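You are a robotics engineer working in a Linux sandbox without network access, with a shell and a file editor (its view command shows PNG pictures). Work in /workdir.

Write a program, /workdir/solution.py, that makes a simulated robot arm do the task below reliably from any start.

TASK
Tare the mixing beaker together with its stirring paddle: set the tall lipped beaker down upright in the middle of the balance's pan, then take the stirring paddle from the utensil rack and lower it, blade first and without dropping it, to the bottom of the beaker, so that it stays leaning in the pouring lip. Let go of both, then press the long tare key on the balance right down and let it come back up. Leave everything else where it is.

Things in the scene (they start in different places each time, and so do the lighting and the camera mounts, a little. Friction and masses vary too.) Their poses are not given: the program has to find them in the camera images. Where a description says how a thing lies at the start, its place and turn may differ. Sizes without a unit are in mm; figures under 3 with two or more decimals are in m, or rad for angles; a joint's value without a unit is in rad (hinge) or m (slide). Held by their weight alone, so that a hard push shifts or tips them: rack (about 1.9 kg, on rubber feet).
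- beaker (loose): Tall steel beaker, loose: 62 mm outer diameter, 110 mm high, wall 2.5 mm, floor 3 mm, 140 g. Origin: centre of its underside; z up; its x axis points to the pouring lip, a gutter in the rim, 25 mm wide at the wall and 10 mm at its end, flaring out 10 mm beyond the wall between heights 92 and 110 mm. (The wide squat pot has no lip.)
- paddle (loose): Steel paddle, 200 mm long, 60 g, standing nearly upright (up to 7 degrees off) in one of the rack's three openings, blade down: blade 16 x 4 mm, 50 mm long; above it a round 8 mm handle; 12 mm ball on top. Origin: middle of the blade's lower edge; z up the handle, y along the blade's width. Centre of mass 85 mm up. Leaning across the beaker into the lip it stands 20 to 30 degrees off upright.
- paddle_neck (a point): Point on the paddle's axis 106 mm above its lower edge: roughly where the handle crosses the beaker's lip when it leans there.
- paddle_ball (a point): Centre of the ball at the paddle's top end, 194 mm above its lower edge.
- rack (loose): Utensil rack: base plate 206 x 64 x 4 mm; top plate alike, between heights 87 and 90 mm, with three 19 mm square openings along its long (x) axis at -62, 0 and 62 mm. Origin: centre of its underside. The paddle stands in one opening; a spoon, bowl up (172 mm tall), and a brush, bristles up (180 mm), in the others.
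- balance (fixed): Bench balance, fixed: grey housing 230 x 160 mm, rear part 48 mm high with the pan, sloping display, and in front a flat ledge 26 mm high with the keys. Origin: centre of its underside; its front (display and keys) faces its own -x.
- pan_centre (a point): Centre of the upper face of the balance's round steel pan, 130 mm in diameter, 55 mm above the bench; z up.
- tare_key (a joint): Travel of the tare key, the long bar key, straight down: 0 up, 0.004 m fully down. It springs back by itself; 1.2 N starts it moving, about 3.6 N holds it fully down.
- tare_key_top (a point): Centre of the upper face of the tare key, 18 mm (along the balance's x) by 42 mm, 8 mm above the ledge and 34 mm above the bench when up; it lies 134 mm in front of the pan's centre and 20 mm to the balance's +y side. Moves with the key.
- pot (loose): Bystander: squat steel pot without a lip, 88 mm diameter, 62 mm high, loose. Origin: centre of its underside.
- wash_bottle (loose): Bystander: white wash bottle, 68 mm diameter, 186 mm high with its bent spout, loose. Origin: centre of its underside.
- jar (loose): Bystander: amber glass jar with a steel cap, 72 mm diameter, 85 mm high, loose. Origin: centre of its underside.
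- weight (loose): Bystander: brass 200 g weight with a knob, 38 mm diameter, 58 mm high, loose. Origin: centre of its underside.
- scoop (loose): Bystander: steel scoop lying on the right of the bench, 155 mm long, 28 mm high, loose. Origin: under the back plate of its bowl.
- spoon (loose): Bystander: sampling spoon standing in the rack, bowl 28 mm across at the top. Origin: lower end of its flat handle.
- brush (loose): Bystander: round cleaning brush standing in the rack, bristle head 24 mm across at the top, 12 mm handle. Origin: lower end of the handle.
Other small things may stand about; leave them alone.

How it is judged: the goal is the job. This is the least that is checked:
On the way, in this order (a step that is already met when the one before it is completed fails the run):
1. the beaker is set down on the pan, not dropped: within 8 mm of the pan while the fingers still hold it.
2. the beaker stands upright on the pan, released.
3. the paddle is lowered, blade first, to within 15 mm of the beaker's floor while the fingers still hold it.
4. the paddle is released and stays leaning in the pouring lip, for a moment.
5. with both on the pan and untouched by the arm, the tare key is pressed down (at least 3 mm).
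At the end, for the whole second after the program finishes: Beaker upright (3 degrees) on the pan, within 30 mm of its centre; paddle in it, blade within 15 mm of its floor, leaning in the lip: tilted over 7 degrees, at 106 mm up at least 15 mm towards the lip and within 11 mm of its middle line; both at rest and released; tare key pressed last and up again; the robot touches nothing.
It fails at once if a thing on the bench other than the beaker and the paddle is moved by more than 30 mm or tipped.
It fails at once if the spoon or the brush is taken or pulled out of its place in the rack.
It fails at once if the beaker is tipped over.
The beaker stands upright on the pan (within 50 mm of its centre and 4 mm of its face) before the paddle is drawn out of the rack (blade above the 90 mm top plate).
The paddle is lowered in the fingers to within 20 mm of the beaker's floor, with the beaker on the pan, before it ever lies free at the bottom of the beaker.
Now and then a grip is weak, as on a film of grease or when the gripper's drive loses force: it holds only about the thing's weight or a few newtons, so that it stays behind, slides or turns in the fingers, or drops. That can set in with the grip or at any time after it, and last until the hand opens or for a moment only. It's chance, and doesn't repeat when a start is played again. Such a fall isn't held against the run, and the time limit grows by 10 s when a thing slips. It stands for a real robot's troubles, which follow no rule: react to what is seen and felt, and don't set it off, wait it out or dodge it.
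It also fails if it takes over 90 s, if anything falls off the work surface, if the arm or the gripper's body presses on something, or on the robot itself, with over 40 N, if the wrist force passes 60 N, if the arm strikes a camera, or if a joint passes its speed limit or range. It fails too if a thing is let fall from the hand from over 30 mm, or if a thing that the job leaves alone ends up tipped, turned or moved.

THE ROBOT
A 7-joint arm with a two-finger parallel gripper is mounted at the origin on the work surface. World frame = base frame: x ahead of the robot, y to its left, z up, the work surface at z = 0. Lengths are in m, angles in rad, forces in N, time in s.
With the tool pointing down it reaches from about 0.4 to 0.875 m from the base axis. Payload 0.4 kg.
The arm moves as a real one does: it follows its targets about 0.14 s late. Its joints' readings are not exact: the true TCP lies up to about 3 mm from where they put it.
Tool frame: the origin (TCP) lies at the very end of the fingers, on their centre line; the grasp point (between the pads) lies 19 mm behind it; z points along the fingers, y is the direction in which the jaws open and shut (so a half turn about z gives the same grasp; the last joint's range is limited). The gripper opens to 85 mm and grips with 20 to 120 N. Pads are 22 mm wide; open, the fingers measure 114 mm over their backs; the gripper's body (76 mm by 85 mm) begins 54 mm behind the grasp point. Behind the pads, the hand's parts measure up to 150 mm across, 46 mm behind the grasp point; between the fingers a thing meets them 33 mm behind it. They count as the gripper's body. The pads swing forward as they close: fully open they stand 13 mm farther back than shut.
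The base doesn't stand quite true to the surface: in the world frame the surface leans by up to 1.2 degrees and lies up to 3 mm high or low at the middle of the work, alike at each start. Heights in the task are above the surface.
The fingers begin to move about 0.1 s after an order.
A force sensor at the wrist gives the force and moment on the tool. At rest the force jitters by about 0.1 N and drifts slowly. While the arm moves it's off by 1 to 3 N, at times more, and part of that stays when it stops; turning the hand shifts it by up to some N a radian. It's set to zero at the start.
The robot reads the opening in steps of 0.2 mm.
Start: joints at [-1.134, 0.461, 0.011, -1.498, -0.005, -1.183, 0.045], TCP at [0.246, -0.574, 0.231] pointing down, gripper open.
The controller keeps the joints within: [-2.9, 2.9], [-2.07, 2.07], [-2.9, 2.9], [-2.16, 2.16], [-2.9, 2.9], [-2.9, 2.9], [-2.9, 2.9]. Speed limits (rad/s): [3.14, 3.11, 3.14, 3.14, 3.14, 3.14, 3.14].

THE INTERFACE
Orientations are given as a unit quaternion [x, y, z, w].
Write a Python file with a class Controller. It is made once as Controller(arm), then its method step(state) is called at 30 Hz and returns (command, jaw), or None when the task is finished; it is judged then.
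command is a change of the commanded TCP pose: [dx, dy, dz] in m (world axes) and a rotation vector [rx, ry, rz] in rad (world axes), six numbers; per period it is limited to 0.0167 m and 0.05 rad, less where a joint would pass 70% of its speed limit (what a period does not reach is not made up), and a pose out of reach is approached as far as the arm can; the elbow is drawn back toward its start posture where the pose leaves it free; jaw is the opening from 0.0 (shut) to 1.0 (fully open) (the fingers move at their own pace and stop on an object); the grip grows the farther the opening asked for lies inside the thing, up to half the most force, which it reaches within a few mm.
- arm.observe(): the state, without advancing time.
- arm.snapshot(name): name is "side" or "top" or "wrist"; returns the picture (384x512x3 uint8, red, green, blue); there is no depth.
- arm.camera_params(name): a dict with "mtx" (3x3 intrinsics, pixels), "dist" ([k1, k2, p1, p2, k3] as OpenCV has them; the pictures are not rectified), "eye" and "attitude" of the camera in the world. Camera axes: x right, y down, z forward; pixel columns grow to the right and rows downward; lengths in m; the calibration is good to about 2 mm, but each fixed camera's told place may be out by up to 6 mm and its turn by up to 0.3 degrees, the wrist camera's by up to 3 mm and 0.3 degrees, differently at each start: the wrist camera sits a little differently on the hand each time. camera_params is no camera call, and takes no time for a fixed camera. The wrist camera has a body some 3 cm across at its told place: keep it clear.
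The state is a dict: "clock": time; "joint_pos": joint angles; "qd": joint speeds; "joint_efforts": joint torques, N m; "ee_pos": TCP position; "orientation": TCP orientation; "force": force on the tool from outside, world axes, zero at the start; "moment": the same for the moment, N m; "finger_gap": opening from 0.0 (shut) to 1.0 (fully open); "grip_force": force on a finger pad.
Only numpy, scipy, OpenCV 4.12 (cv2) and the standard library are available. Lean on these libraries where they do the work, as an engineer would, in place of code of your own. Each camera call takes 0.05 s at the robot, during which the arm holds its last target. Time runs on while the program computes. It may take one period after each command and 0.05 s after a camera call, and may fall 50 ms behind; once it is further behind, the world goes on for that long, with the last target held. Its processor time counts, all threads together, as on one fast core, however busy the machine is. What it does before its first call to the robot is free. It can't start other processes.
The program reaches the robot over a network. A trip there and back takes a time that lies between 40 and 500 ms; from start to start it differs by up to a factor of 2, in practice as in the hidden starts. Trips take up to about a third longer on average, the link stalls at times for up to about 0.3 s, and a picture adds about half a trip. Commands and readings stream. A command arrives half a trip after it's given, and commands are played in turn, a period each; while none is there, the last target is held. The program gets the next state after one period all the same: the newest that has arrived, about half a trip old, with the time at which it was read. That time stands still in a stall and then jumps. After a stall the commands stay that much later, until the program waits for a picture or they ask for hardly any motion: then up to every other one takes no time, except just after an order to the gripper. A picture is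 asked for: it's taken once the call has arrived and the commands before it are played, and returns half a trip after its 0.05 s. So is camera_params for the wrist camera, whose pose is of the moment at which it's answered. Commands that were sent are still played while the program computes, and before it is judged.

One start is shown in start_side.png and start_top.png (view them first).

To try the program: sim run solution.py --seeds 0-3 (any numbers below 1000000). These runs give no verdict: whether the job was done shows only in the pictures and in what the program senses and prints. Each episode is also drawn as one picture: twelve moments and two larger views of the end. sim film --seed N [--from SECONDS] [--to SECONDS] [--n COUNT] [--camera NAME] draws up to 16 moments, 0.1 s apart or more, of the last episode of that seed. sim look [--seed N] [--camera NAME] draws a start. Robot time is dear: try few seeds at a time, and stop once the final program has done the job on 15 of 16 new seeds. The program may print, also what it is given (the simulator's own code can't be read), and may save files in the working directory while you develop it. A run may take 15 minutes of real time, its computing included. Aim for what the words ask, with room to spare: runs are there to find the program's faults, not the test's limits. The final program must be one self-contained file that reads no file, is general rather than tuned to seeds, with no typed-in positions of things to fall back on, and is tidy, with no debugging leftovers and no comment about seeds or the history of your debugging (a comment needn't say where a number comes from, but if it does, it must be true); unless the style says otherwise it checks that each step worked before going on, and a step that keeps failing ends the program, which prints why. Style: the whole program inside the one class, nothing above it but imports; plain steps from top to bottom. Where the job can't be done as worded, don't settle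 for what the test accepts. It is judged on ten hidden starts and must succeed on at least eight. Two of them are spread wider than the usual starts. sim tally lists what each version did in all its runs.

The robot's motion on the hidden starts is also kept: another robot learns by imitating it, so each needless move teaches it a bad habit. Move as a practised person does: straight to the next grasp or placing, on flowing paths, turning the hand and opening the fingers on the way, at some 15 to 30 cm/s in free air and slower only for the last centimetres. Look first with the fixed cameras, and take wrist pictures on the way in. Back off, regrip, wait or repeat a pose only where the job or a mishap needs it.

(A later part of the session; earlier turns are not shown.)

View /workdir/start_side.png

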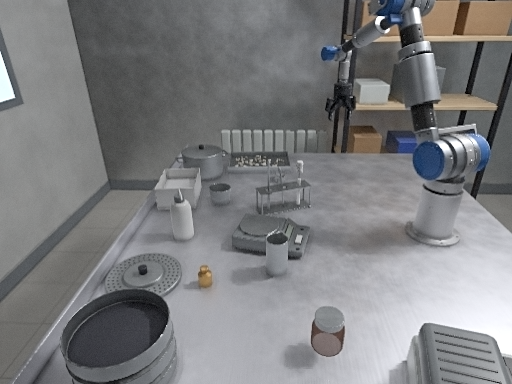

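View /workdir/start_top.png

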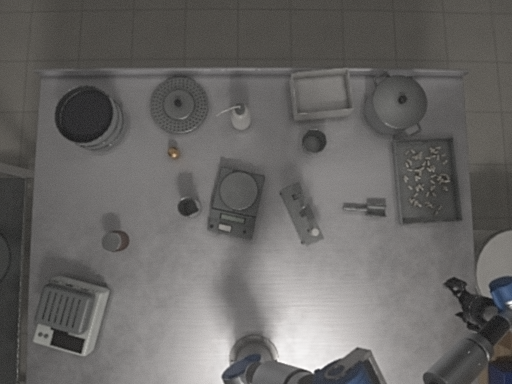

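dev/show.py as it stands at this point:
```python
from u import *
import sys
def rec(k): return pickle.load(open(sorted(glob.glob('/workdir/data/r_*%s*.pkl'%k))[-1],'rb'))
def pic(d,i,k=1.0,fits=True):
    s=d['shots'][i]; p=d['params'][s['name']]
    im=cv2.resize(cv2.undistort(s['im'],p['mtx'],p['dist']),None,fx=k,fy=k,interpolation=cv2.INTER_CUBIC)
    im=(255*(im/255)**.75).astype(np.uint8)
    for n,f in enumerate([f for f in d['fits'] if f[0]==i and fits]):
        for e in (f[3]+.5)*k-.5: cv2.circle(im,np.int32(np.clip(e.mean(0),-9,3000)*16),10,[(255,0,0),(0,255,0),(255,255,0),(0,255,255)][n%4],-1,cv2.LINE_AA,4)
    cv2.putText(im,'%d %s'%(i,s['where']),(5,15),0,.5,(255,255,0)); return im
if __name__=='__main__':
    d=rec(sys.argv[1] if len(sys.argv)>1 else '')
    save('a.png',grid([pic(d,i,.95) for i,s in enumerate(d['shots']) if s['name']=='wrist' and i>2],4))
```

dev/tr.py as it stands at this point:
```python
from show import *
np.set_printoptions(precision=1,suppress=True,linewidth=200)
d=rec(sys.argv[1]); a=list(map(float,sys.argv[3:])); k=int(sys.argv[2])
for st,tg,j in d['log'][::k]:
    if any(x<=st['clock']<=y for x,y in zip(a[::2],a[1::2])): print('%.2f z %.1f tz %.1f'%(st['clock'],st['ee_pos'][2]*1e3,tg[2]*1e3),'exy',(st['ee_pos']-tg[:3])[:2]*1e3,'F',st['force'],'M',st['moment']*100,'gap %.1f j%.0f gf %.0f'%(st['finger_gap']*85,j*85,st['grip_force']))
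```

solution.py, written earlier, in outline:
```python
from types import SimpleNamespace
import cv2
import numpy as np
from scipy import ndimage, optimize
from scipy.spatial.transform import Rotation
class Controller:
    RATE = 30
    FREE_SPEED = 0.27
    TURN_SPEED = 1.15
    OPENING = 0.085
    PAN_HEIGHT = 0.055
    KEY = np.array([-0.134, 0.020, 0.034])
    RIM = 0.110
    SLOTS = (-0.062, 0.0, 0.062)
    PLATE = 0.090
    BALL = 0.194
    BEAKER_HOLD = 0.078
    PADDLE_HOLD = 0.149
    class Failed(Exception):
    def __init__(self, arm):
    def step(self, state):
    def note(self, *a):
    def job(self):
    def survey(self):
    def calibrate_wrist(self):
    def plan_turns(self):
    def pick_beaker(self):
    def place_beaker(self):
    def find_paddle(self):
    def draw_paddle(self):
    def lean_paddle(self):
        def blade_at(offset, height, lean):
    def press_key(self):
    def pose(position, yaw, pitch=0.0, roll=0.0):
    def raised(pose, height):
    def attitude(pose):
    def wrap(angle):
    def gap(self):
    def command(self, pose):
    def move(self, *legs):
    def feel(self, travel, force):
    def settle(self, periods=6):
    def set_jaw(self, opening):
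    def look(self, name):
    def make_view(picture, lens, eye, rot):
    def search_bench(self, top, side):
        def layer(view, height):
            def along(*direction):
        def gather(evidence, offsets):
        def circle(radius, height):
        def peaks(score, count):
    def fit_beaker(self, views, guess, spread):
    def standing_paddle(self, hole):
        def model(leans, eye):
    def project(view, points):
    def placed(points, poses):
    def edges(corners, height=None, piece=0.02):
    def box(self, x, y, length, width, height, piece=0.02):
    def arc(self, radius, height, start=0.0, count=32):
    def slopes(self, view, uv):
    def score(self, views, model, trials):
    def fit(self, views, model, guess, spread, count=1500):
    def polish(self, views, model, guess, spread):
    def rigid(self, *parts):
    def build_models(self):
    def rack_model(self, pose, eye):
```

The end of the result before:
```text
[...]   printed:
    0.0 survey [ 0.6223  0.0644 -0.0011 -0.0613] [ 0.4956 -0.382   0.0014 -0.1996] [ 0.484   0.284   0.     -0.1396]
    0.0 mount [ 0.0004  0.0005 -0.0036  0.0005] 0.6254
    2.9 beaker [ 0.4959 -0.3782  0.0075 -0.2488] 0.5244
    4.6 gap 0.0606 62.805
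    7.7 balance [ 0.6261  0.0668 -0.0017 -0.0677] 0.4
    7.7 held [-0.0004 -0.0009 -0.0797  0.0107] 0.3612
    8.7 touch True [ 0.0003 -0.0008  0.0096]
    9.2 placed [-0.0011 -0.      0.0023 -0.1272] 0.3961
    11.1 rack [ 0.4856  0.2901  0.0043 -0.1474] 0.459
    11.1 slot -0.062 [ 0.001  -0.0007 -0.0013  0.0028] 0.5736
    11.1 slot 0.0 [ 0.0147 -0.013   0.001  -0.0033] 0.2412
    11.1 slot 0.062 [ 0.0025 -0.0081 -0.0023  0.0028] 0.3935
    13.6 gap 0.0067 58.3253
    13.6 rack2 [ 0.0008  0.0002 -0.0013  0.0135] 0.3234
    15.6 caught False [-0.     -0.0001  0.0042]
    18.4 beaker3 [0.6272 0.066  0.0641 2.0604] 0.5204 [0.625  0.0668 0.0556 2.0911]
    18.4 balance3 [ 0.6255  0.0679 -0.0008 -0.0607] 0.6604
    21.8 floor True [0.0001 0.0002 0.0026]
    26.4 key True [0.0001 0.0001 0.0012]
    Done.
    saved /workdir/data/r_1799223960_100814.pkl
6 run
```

```bash
cd /workdir/dev; cat > s2.py <<'E'
from show import *
fs=sorted(glob.glob('../data/r_*.pkl'))[int(sys.argv[1]):]; o=[]
for f in fs:
    d=pickle.load(open(f,'rb'))
    for i in map(int,sys.argv[2:]):
        o.append(pic(d,i,.95) if i<len(d['shots']) else o[-1]*0); cv2.putText(o[-1],f[-10:],(300,15),0,.5,(255,255,0))
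save('a.png',grid(o,4))
E
python s2.py 1 6 7 8 10; python tr.py 102243 1 16.7 17.6; python tr.py 99828 4 6.6 11
```

View /workdir/pics/a.png

```text
16.73 z 175.2 tz 178.3 exy [-2.   0.1] F [-2.7  0.2 -1.9] M [-32.2  63.1  -1.7] gap 6.2 j0 gf 58
16.75 z 175.3 tz 178.7 exy [-2.   0.2] F [-2.7  0.2 -1.8] M [-36.9  64.2  -1.5] gap 6.2 j0 gf 58
16.79 z 175.4 tz 178.9 exy [-2.   0.4] F [-2.7 -0.1 -1.9] M [-43.5  66.   -2.1] gap 6.2 j0 gf 58
16.82 z 175.5 tz 179.0 exy [-2.   0.5] F [-2.8 -0.3 -1.8] M [-46.1  66.7  -1.5] gap 6.2 j0 gf 58
16.86 z 175.6 tz 179.1 exy [-2.   0.6] F [-2.9  0.  -2.1] M [-37.1  69.7  -1.2] gap 6.2 j0 gf 58
16.89 z 175.9 tz 179.4 exy [-1.9  0.8] F [-3.2  0.1 -2.2] M [-32.9  76.9  -0.4] gap 6.2 j0 gf 58
16.93 z 176.2 tz 179.7 exy [-1.8  0.9] F [-3.4  0.3 -2.4] M [-31.1  85.1  -0.7] gap 6.2 j0 gf 58
16.96 z 176.5 tz 180.0 exy [-1.7  1.1] F [-3.5  0.6 -2.8] M [-28.6  93.7   0.1] gap 6.2 j0 gf 58
16.99 z 176.9 tz 180.4 exy [-1.7  1.1] F [-3.6  0.8 -3. ] M [-18.6  99.   -0.1] gap 6.2 j0 gf 58
17.02 z 177.3 tz 180.8 exy [-1.6  1.1] F [-3.7  1.2 -3.2] M [-11.9 104.2   0.6] gap 6.2 j0 gf 58
17.06 z 177.7 tz 181.2 exy [-1.6  1.1] F [-4.   1.4 -3.1] M [ -8.1 109.5  -0.3] gap 6.2 j0 gf 58
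17.09 z 178.0 tz 181.5 exy [-1.5  1.1] F [-4.3  1.5 -3.3] M [ -6.5 114.7   0.3] gap 6.2 j0 gf 58
17.12 z 178.3 tz 181.8 exy [-1.4  1.1] F [-4.6  1.6 -3.5] M [ -4.5 119.    0.8] gap 6.2 j0 gf 58
17.15 z 178.5 tz 182.0 exy [-1.4  1. ] F [-4.8  1.6 -3.5] M [ -3.6 121.6   0.6] gap 6.2 j0 gf 58
17.19 z 179.0 tz 182.4 exy [-1.3  0.9] F [-4.9  1.4 -3.5] M [ -2.9 126.8   0.9] gap 6.2 j0 gf 58
17.23 z 179.4 tz 182.8 exy [-1.2  0.8] F [-4.9  1.8 -3.6] M [ -2.7 130.4   0.7] gap 6.2 j0 gf 58
17.25 z 179.7 tz 183.2 exy [-1.2  0.7] F [-4.9  1.7 -3.7] M [ -2.3 133.3   0.9] gap 6.2 j0 gf 58
17.29 z 180.3 tz 183.6 exy [-1.1  0.6] F [-5.   1.7 -3.7] M [ -2.3 137.7   0.9] gap 6.2 j0 gf 58
17.32 z 180.7 tz 184.0 exy [-1.1  0.5] F [-5.2  1.8 -3.7] M [ -3.  141.4   1.2] gap 6.2 j0 gf 58
17.36 z 181.0 tz 180.5 exy [-1.   0.4] F [-5.2  1.6 -5.5] M [ -7.  140.9   0.6] gap 6.2 j0 gf 58
17.39 z 181.2 tz 180.5 exy [-1.   0.4] F [-5.   1.3 -6.5] M [-11.8 138.1   0.6] gap 6.2 j0 gf 58
17.43 z 181.4 tz 180.5 exy [-1.1  0.4] F [-4.9  1.1 -7.6] M [-15.6 136.5   1.2] gap 6.2 j0 gf 58
17.46 z 181.6 tz 180.5 exy [-1.1  0.4] F [-4.7  0.9 -8.8] M [-19.7 134.5   0.5] gap 6.2 j0 gf 58
17.49 z 181.8 tz 180.5 exy [-1.1  0.5] F [-4.5  0.6 -9.7] M [-23.8 132.    0.1] gap 6.2 j0 gf 58
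17.52 z 182.0 tz 180.5 exy [-1.1  0.5] F [-4.8  0.9 -9.8] M [-22.4 134.6   0.3] gap 6.2 j0 gf 58
17.56 z 182.3 tz 180.5 exy [-1.   0.3] F [-6.2  2.2 -1.1] M [  9.6 164.6  -1.1] gap 6.2 j0 gf 59
17.59 z 182.6 tz 180.5 exy [-0.8  0.2] F [-6.2  2.3 -0.9] M [ 19.  175.7  -0.2] gap 6.2 j0 gf 59
6.63 z 80.5 tz 80.8 exy [-1.4 -1. ] F [-1.2  6.8  0.2] M [3.7 0.1 9.2] gap 67.1 j45 gf 0
6.77 z 81.0 tz 80.9 exy [-0.9 -1.1] F [-1.5  6.1  2.3] M [-6.7 10.7 10.7] gap 60.6 j45 gf 65
6.90 z 80.9 tz 86.1 exy [-0.8 -0.9] F [-1.9  5.8  2. ] M [-18.8  20.9  12.3] gap 60.6 j45 gf 65
7.03 z 81.3 tz 104.9 exy [-0.7 -0.3] F [-1.3  6.8 -1.3] M [ 4.8 -0.4  9.7] gap 60.6 j45 gf 65
7.17 z 86.2 tz 128.8 exy [-2.4 -0.9] F [-1.9  7.4 -2.9] M [2.6 2.5 9.3] gap 60.6 j45 gf 65
7.30 z 107.9 tz 151.9 exy [-1.6  0.6] F [-1.5  5.8 -2.1] M [3.6 0.3 9.5] gap 60.6 j45 gf 65
7.43 z 134.4 tz 165.8 exy [-3.1 15.8] F [-1.3  7.  -0.8] M [4.1 1.1 9.3] gap 60.6 j45 gf 65
7.56 z 154.4 tz 167.5 exy [-8.8 44.9] F [-1.7  7.2 -0.9] M [8.8 0.2 9.2] gap 60.6 j45 gf 65
7.70 z 167.7 tz 167.0 exy [-10.9  62.9] F [-1.5  7.8  0.1] M [17.1 -0.3 10.2] gap 60.6 j45 gf 65
7.83 z 168.6 tz 166.5 exy [-11.7  63.7] F [-2.   8.   0.3] M [ 3.1  0.8 10.4] gap 60.6 j45 gf 65
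7.96 z 167.5 tz 166.0 exy [-11.5  61.4] F [-0.1  7.5 -0.7] M [2.2 0.5 9.6] gap 60.6 j45 gf 65
8.09 z 166.9 tz 165.4 exy [-11.6  61.3] F [-0.8  6.9 -1.4] M [3.5 0.  9.6] gap 60.6 j45 gf 65
8.22 z 166.4 tz 164.9 exy [-11.7  61.5] F [-0.6  6.8 -1.6] M [ 3.4  0.9 10.1] gap 60.6 j45 gf 65
8.37 z 165.8 tz 164.4 exy [-11.3  59.4] F [-0.4  6.5 -0.9] M [4.3 0.5 9.8] gap 60.6 j45 gf 65
8.49 z 166.3 tz 163.9 exy [-11.9  61.6] F [ 0.7  6.5 -2.1] M [ 3.3 -1.   9.8] gap 60.6 j45 gf 65
8.62 z 167.3 tz 163.4 exy [-12.8  56.2] F [ 0.5  6.7 -1.5] M [2.5 1.9 9.7] gap 60.6 j45 gf 65
8.77 z 167.9 tz 163.2 exy [-7.5 30.9] F [ 1.2  5.  -1.2] M [-1.4 -1.   9.2] gap 60.6 j45 gf 65
8.89 z 166.8 tz 163.2 exy [-3.   7.4] F [ 0.5  3.7 -1.7] M [-8.7 -1.6  8.3] gap 60.6 j45 gf 65
9.03 z 164.8 tz 163.2 exy [-1.  -0.4] F [ 0.9  4.8 -1.5] M [-0.3 -1.1  8.6] gap 60.6 j45 gf 65
9.36 z 163.9 tz 162.1 exy [-0.6  0.6] F [ 0.7  5.4 -1.2] M [4.6 0.3 8.4] gap 60.6 j45 gf 65
9.50 z 163.6 tz 155.8 exy [-2.   2.9] F [ 0.7  5.4 -1.3] M [3.4 0.  8.4] gap 60.6 j45 gf 65
9.62 z 161.7 tz 146.4 exy [-3.3  5.6] F [ 0.6  5.3 -0.5] M [4.  0.2 8.7] gap 60.6 j45 gf 65
9.77 z 154.6 tz 139.6 exy [-1.7  5.2] F [ 0.8  5.4 -0.5] M [3.3 0.5 8.9] gap 60.6 j45 gf 65
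9.89 z 146.1 tz 138.1 exy [0.1 2.4] F [ 1.   5.1 -1.2] M [ 2.6 -1.1  9.5] gap 60.6 j45 gf 65
10.03 z 139.6 tz 137.2 exy [0.1 0.2] F [ 0.9  5.2 -1.5] M [ 1.6 -0.7  9.1] gap 60.6 j45 gf 65
10.17 z 138.3 tz 135.6 exy [ 0.3 -0.1] F [ 0.8  5.4 -0.8] M [ 3.  -0.6  8.5] gap 60.6 j45 gf 65
10.30 z 137.6 tz 134.1 exy [0.3 0.1] F [ 1.1  5.2 -1.1] M [ 2.9 -0.1  8.8] gap 60.6 j45 gf 65
10.43 z 136.1 tz 132.8 exy [0.2 0.1] F [ 0.9  5.4 -0.8] M [2.8 0.2 8.5] gap 60.6 j45 gf 65
10.57 z 134.6 tz 135.1 exy [0.2 0. ] F [0.7 5.9 4.5] M [24.1 11.3  8.2] gap 60.6 j45 gf 66
10.70 z 134.5 tz 135.1 exy [0.6 0.2] F [-0.7  6.   7.8] M [40.7 53.9 10.9] gap 60.6 j85 gf 66
10.82 z 134.2 tz 135.1 exy [ 0.6 -0. ] F [1.1 5.6 0.3] M [ 2.8 -3.2  8.9] gap 68.9 j85 gf 0
10.97 z 134.1 tz 135.1 exy [ 0.2 -0.1] F [0.9 5.4 0.3] M [ 3.  -1.1  8.8] gap 84.7 j85 gf 0
```

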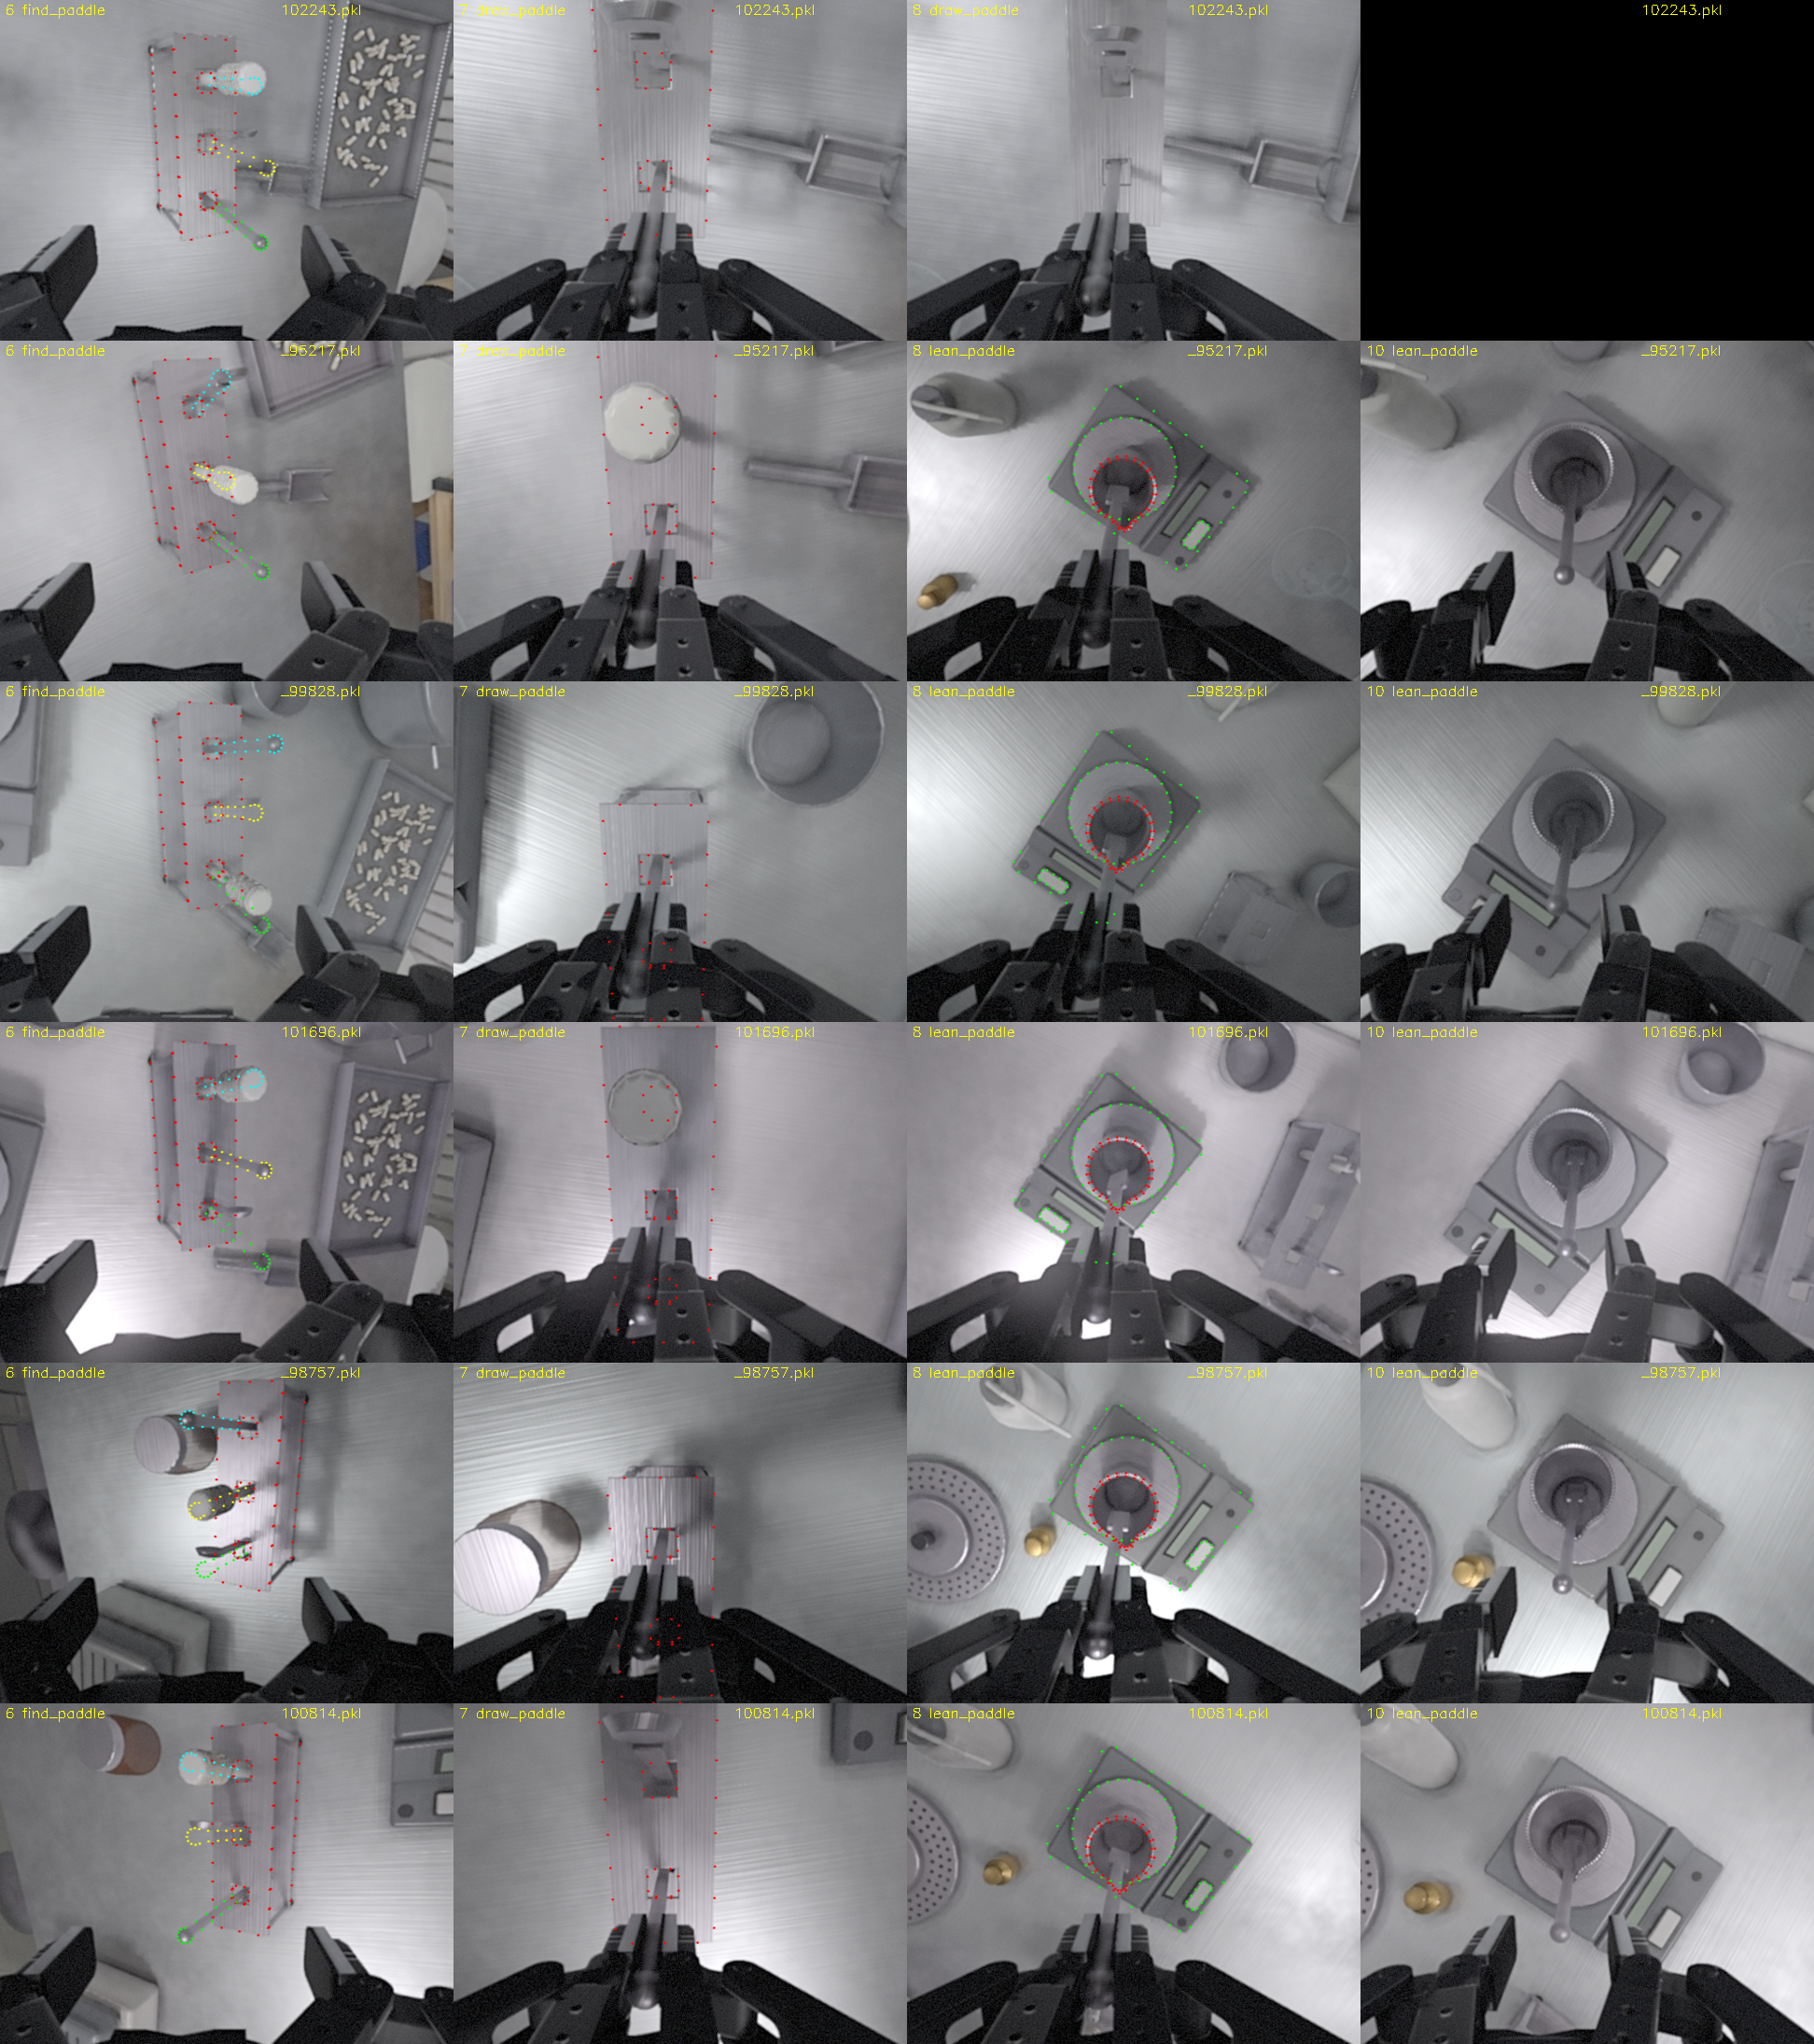

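```bash
cd /workdir/dev; cat > cal.py <<'E'
from show import *
sys.path.insert(0,'..')
from solution import Controller
np.set_printoptions(precision=1,suppress=True,linewidth=220,legacy='1.25')
C=Controller(None)
D=[pickle.load(open(f,'rb')) for f in sorted(glob.glob('../data/r_*.pkl'))]
im,p,st=pickle.load(open('../data/p1.pkl','rb'))[5]; Rt=R.from_quat(st['orientation']); EYE=Rt.inv().apply(p['eye']-st['ee_pos']); ROT=(Rt.inv()*R.from_quat(p['attitude'])).as_matrix()
def view(d,i,eye):
    s=d['shots'][i]; H=R.from_quat(s['st']['orientation']).as_matrix()
    return C.make_view(s['im'],p,s['st']['ee_pos']+H@eye,H@ROT)
def resid(v,model,x):
    e,sg=model(np.array([x]),v.eye); uv=C.project(v,e)[0]; run=uv[:,1]-uv[:,0]; n=run[:,::-1]*np.float32([1,-1])/np.linalg.norm(run,axis=1,keepdims=True)
    sh=np.linspace(-4,4,41,dtype=np.float32); a,_=C.slopes(v,uv+sh[:,None,None,None]*n[:,None]); a=np.where(sg==0,abs(a),sg*a)
    return sh[a.argmax(0)]
if __name__=='__main__':
    X=[];Rs=[]
    for d in load('p0'):
        v=C.make_view(d['wrist'],p,EYE,ROT); x,s=C.fit([v],C.pad_model,[0]*4,[.005,.005,.005,.001]); X.append(x[:3]); Rs.append(resid(v,C.pad_model,x))
    print(np.mean(X,0)*1e3,np.std(X,0)*1e3); print(np.median(Rs,0)); print(np.std(Rs,0))
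    for d in D:
        print('mount',(EYE-d['mount'][0])*1e3,'told',R.from_quat(d['shots'][2]['st']['orientation']).as_euler('zyx') if 0 else '',end=' ')
        z=np.array([s['ee_pos'] for s,_,_ in d['log']]); gf=np.array([s['grip_force'] for s,_,_ in d['log']]); g=np.array([s['finger_gap'] for s,_,_ in d['log']])*85
        k=np.where((gf>20)&(g>55))[0]; print('pick',z[k[3]]*1e3,'place',z[k[-8]]*1e3,'dz-55 %.1f'%((z[k[-8],2]-z[k[3],2])*1e3-55),'key',z[z[:,2].argmin()]*1e3)
        print('    speed at shots',[round(np.abs(s['st']['qd']).max(),3) for s in d['shots'][3:]], 'min j4 %.2f'%min(s['joint_pos'][3] for s,_,_ in d['log']), 'gf',np.percentile(gf[k],10))
E
OMP_NUM_THREADS=1 python cal.py
```

```text
[-0.  -0.6 -2.4] [1.2 1.2 1.6]
[-1.2 -1.1 -1.  -0.7  0.6  0.6  0.5  0.4  3.9  4.   4.  -4.  -4.  -4.   0.  -0.2 -0.1 -0.2 -0.1 -0.1  0.   0.   0.  -0.1 -0.2 -0.3 -0.2 -0.3  0.4  0.4  0.6  0.6]
[0.7 0.6 0.5 0.6 0.7 0.6 0.6 0.6 1.5 1.6 1.2 1.5 1.2 1.4 0.8 0.8 0.8 0.8 0.6 1.6 1.6 1.5 1.5 1.5 0.2 0.3 0.3 0.3 0.3 0.4 0.4 0.4]
mount [-2.   0.2 -3.8] told  pick [615.5 208.8  85.2] place [572.3   2.4 139. ] dz-55 -1.2 key [448.9  58.   33.4]
    speed at shots [0.067, 0.069, 0.036, 0.011, 0.023, 0.02, 0.043, 0.017, 0.013, 0.012, 0.011] min j4 -2.13 gf 30.994382571894675
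mount [-1.4 -0.2 -1. ] told  pick [560.6 296.5  88.4] place [621.   27.8 142.4] dz-55 -1.0 key [560.4 296.2  87.8]
    speed at shots [0.086, 0.066, 0.035, 0.016, 0.019, 0.009] min j4 -1.94 gf 64.91665850020945
mount [ 0.8 -0.5 -2.8] told  pick [468.  192.7  88.1] place [604.4 -54.8 142.5] dz-55 -0.6 key [469.7 -36.8  33.3]
    speed at shots [0.107, 0.031, 0.025, 0.014, 0.012, 0.035, 0.018, 0.011, 0.006] min j4 -2.04 gf 64.58887863904238
mount [-0.5 -2.5 -1.8] told  pick [533.3 354.5  81. ] place [606.    8.5 134.8] dz-55 -1.1 key [470.9   1.   33.4]
    speed at shots [0.112, 0.027, 0.009, 0.009, 0.009, 0.044, 0.009, 0.006, 0.011] min j4 -2.06 gf 65.03099943753432
mount [ 0.8 -0.4  0.9] told  pick [488.5 338.1  80. ] place [585.1 -38.9 133.6] dz-55 -1.4 key [460.3  15.5  33.5]
    speed at shots [0.12, 0.014, 0.007, 0.015, 0.01, 0.039, 0.009, 0.01, 0.009] min j4 -2.08 gf 65.0585925240739
mount [ 2.8  0.2 -0.2] told  pick [ 564.3 -360.1   85.9] place [691.   72.9 141. ] dz-55 0.1 key [559.4 109.2  32.9]
    speed at shots [0.015, 0.098, 0.047, 0.082, 0.028, 0.056, 0.007, 0.007, 0.005] min j4 -1.92 gf 62.35694479197264
mount [ 0.4  0.5 -3.7] told  pick [ 496.1 -378.8   85.8] place [626.3  66.  140.9] dz-55 0.1 key [493.9  96.   33.3]
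    speed at shots [0.061, 0.121, 0.062, 0.074, 0.044, 0.058, 0.008, 0.01, 0.003] min j4 -1.96 gf 65.03549374826252
```

```bash
cd /workdir/dev; cat > cal2.py <<'E'
from cal import *
np.set_printoptions(precision=1,suppress=True,linewidth=250,legacy='1.25')
def pads(fx,fy,tx,tz,rx,g=.0425):
    pad=[[(fx,fy,tz-.027),(fx,fy,tz-.002)],[(tx,.047,tz),(tx,.0435,tz)],[(.006,g,tz),(-.007,g,tz)],[(rx,g,tz-.003),(rx,g,tz-.015)]]
    return C.rigid(*[(C.edges(np.array(q)*[1,s,1],None,k),-s) for q,k in zip(pad,(.008,.002,.004,.004)) for s in (1,-1)])
V0=[C.make_view(d['wrist'],p,EYE,ROT) for d in load('p0')]
for a in [(.0095,.0435,.0095,-.0154,-.0105),(.0095,.0437,.009,-.0154,-.0105),(.010,.0437,.010,-.0154,-.0105)]:
    m=pads(*a); X=[];Rs=[];S=[]
    for v in V0:
        x,s=C.fit([v],m,[0]*4,[.005,.005,.005,.001]); X.append(x[:3]); Rs.append(resid(v,m,x)); S.append(s)
    print(a,np.mean(X,0)*1e3,np.std(X,0)*1e3,np.mean(S),np.min(S),'max',np.linalg.norm(X,axis=1).max()); print(np.median(Rs,0))
C.pad_model=pads(.0095,.0435,.0095,-.0154,-.0105)
B=.0034
for d in D:
    x,s=C.fit([C.make_view(d['shots'][2]['im'],p,EYE,ROT)],C.pad_model,[0]*4,[.005,.005,.005,.001]); eye=EYE-x[:3]; d['eye']=eye
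    N={n[0]:n for n in d['notes']}; o=[]
    for i in (6,7+(d is D[0])):
        v=view(d,i,eye); g=N['rack'][1]; y,s=C.fit([v],C.rack_model(g,v.eye),g,[.004,.004,.008,.02]); o.append(y[2]*1e3)
    print('mount',x[:3]*1e3,'rack z',np.array(o),end=' ')
    # radii with z fixed
    for i,g in [(3,N['beaker'][1]*[1,1,0,1]+[0,0,B,0])]+([(8+(d is D[0]),N['beaker3'][1]*[1,1,0,1]+[0,0,B+.055,0])] if 'beaker3' in N else []):
        v=view(d,i,eye); a=C.arc(1,0,.5,20)
        def m(T,e):
            E=np.concatenate([a*T[:,2,None,None,None],a*T[:,3,None,None,None]],1)@R.from_euler('z',g[3]).as_matrix().T+np.c_[T[:,:2],T[:,0]*0+g[2]+.11][:,None,None]
            return E,np.r_[-np.ones(20),np.zeros(20)]
        y,s=C.fit([v],m,[*g[:2],.029,.0325],[.004,.004,.001,.0012]); print('r',y[2:]*1e3,'%.2f'%s,end=' ')
    if 'balance3' in N:
        g=N['balance3'][1]; print('pan z %.1f'%(C.fit([v],C.rigid((C.arc(.065,.055),0)),g,[.004,.004,.008,.001])[0][2]*1e3),end='')
        y,_=C.fit([v],C.balance_model,g*[1,1,0,1]+[0,0,B,0],[.004,.004,.0001,.02]); d['res']=resid(v,C.balance_model,y)
    print()
print(np.median([d['res'] for d in D if 'res' in d],0))
pickle.dump([d['eye'] for d in D],open('eyes.pkl','wb'))
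E
OMP_NUM_THREADS=1 python cal2.py
cat > probe2.py <<'E'
import numpy as np
class Controller:
    def __init__(s, arm): s.g=s.run()
    def step(s, st):
        s.st=st; c=next(s.g,None)
        return None if c is None else (c,0.)
    def run(s):
        p=s.st['ee_pos'].copy()
        for q,n in (([.2,-.40,.035],45),([.188,-.376,.035],10),([.179,-.358,.035],10)):
            q=np.array(q)
            for i in range(n): yield np.r_[(q-p)/n,0,0,0]
            p=q
            for i in range(15): yield np.zeros(6)
            print(np.hypot(*q[:2]),(s.st['ee_pos']-q).round(4),s.st['joint_pos'].round(2),s.st['orientation'].round(3))
E
cd ..; sim run dev/probe2.py --seeds 0
```

```text
(0.0095, 0.0435, 0.0095, -0.0154, -0.0105) [-0.1 -0.6  0.5] [1.3 1.2 1.4] 0.580727707121306 0.5090659106416362 max 0.004150375131766019
[-3.4 -3.3 -3.2 -3.   4.   4.   3.9  3.8  0.6  0.7 -0.9 -0.6 -0.2  0.  -0.2  0.   0.2  0.2  0.1  0.   0.   0.   0.2  0.1 -0.1 -0.1 -0.2 -0.1]
(0.0095, 0.0437, 0.009, -0.0154, -0.0105) [-0.1 -0.6  0.7] [1.3 1.2 1.2] 0.6444749634507129 0.551007357825126 max 0.0040640813799937186
[-2.6 -2.5 -2.4 -2.2  3.4  3.2  3.   2.9  0.1  0.2 -0.2  0.   0.   0.2  0.   0.1  0.   0.   0.   0.  -0.2 -0.2 -0.2 -0.2  0.   0.1  0.2  0.1]
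(0.01, 0.0437, 0.01, -0.0154, -0.0105) [ 0.1 -0.6  0.3] [1.1 1.2 1.1] 0.684201028134599 0.6289046957556691 max 0.003409454305243486
[-1.3 -1.2 -1.1 -0.9  0.9  0.9  0.9  0.7  2.9  3.2 -3.  -2.6  0.   0.  -0.2 -0.1  0.   0.   0.   0.  -0.4 -0.3 -0.3 -0.4  0.6  0.7  0.8  0.9]
mount [-0.   0.4 -0. ] rack z [5.7 4.7] seed 0: ran (5.01 s)
  peaks (forces smoothed over 0.04 s; joint_speed as a share of its limit): {'wrist_N': 1.41, 'joint_speed': 0.18}
  printed:
    0.447213595499958 [ 0.0009 -0.002   0.0022] [-0.99  0.44 -0.07 -2.1   0.05 -0.59  0.07] [ 0.835 -0.551  0.002  0.001]
    0.42038077976996047 [ 0.0005 -0.      0.0002] [-0.9   0.43 -0.17 -2.15  0.13 -0.57  0.  ] [ 0.835 -0.55  -0.    -0.   ]
    0.40025616797246233 [ 0.0008 -0.001   0.0017] [-0.74  0.45 -0.35 -2.15  0.28 -0.57 -0.13] [ 0.835 -0.55   0.002  0.   ]
seed 0 drawn, picture: /workdir/pics/film_26_0.png
1 run
Traceback (most recent call last):
  File "/workdir/dev/cal2.py", line 26, in <module>
    y,s=C.fit([v],m,[*g[:2],.029,.0325],[.004,.004,.001,.0012]); print('r',y[2:]*1e3,'%.2f'%s,end=' ')
        ~~~~~^^^^^^^^^^^^^^^^^^^^^^^^^^^^^^^^^^^^^^^^^^^^^^^^^^
  File "/workdir/dev/../solution.py", line 425, in fit
    best = optimize.differential_evolution(cost, [(-1, 1)] * len(guess), strategy="currenttobest1bin", init=trials[np.argsort(cost(trials.T))[:60]], maxiter=20, tol=0.01,
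                                                                                                                              ~~~~^^^^^^^^^^
  File "/workdir/dev/../solution.py", line 423, in <lambda>
    cost = lambda u: -self.score(views, model, guess + u.T * spread)
                      ~~~~~~~~~~^^^^^^^^^^^^^^^^^^^^^^^^^^^^^^^^^^^^
  File "/workdir/dev/../solution.py", line 418, in score
    total = total + np.where(signs == 0, np.abs(contrast), signs * contrast).mean(axis=-1)
                                                           ~~~~~~^~~~~~~~~~
ValueError: operands could not be broadcast together with shapes (40,) (1500,560)
```

```bash
cd /workdir/dev; sed -i 's/a=C.arc(1,0,.5,20)/a=C.arc(.01,0,.5,20)*100/; s/^for a in \[.*\]:/for a in [(.0104,.0436,.009,-.015,-.0105)]:/; s/^C.pad_model=.*/C.pad_model=m/' cal2.py;  OMP_NUM_THREADS=1 python cal2.py
```

```text
(0.0104, 0.0436, 0.009, -0.015, -0.0105) [-0.1 -0.6  0.1] [1.2 1.2 1.2] 0.7876230463651674 0.7332370206713676 max 0.0035087517487285154
[-1.  -1.  -1.  -0.7  1.   0.9  1.   0.6  0.1  0.6 -0.4 -0.2 -0.1  0.  -0.2 -0.1  0.1  0.2  0.1  0.  -0.3 -0.4 -0.3 -0.4  0.2  0.4  0.4  0.4]
mount [-1.2  0.4 -0.6] rack z [5.2 4.2] r [29.6 32.2] 0.67 r [29.4 32.1] 0.65 pan z 2.8
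mount [-1.7 -0.2  0.8] rack z [-1.5 -0.5] r [29.7 32.4] 0.65 
mount [ 0.6 -0.5 -0.9] rack z [5.  3.1] r [29.7 32.4] 0.65 r [29.4 32. ] 0.60 pan z 0.7
mount [-0.8 -2.5  0.1] rack z [ 0.  -6.5] r [29.7 32.7] 0.62 r [29.5 32.3] 0.64 pan z 2.3
mount [ 1.  -0.4  2.8] rack z [2.9 3.2] r [30.  32.6] 0.64 r [30.9 31.1] 0.78 pan z 2.3
mount [2.6 0.2 1.7] rack z [3.  5.2] r [29.4 32. ] 0.64 r [29.3 32.1] 0.74 pan z -0.8
mount [ 0.2  0.5 -1.7] rack z [6.6 4.3] r [29.4 32.1] 0.61 r [29.3 32.1] 0.64 pan z 1.2
[ 0.   0.1  0.2  0.2  0.2  0.4  0.5  0.3  1.7  1.  -0.3 -0.3  0.2  0.2  0.4  0.3  0.2  0.2  0.2  0.1  0.2  0.1  0.1  0.1  0.2  0.1  0.   0.1  0.1  0.1  0.  -0.1  0.   0.1  0.   0.1 -0.1  0.   0.2  0.1 -0.2 -0.1 -0.2 -0.1  1.5  1.   1.4  1.4  1.5
  1.4  3.4  3.1  2.7  3.   2.5  3.1  2.3  2.   1.9  1.8  1.9  1.7  0.5  0.9 -0.3 -0.2 -0.1 -0.4  0.8 -0.9  0.8  2.1]
```

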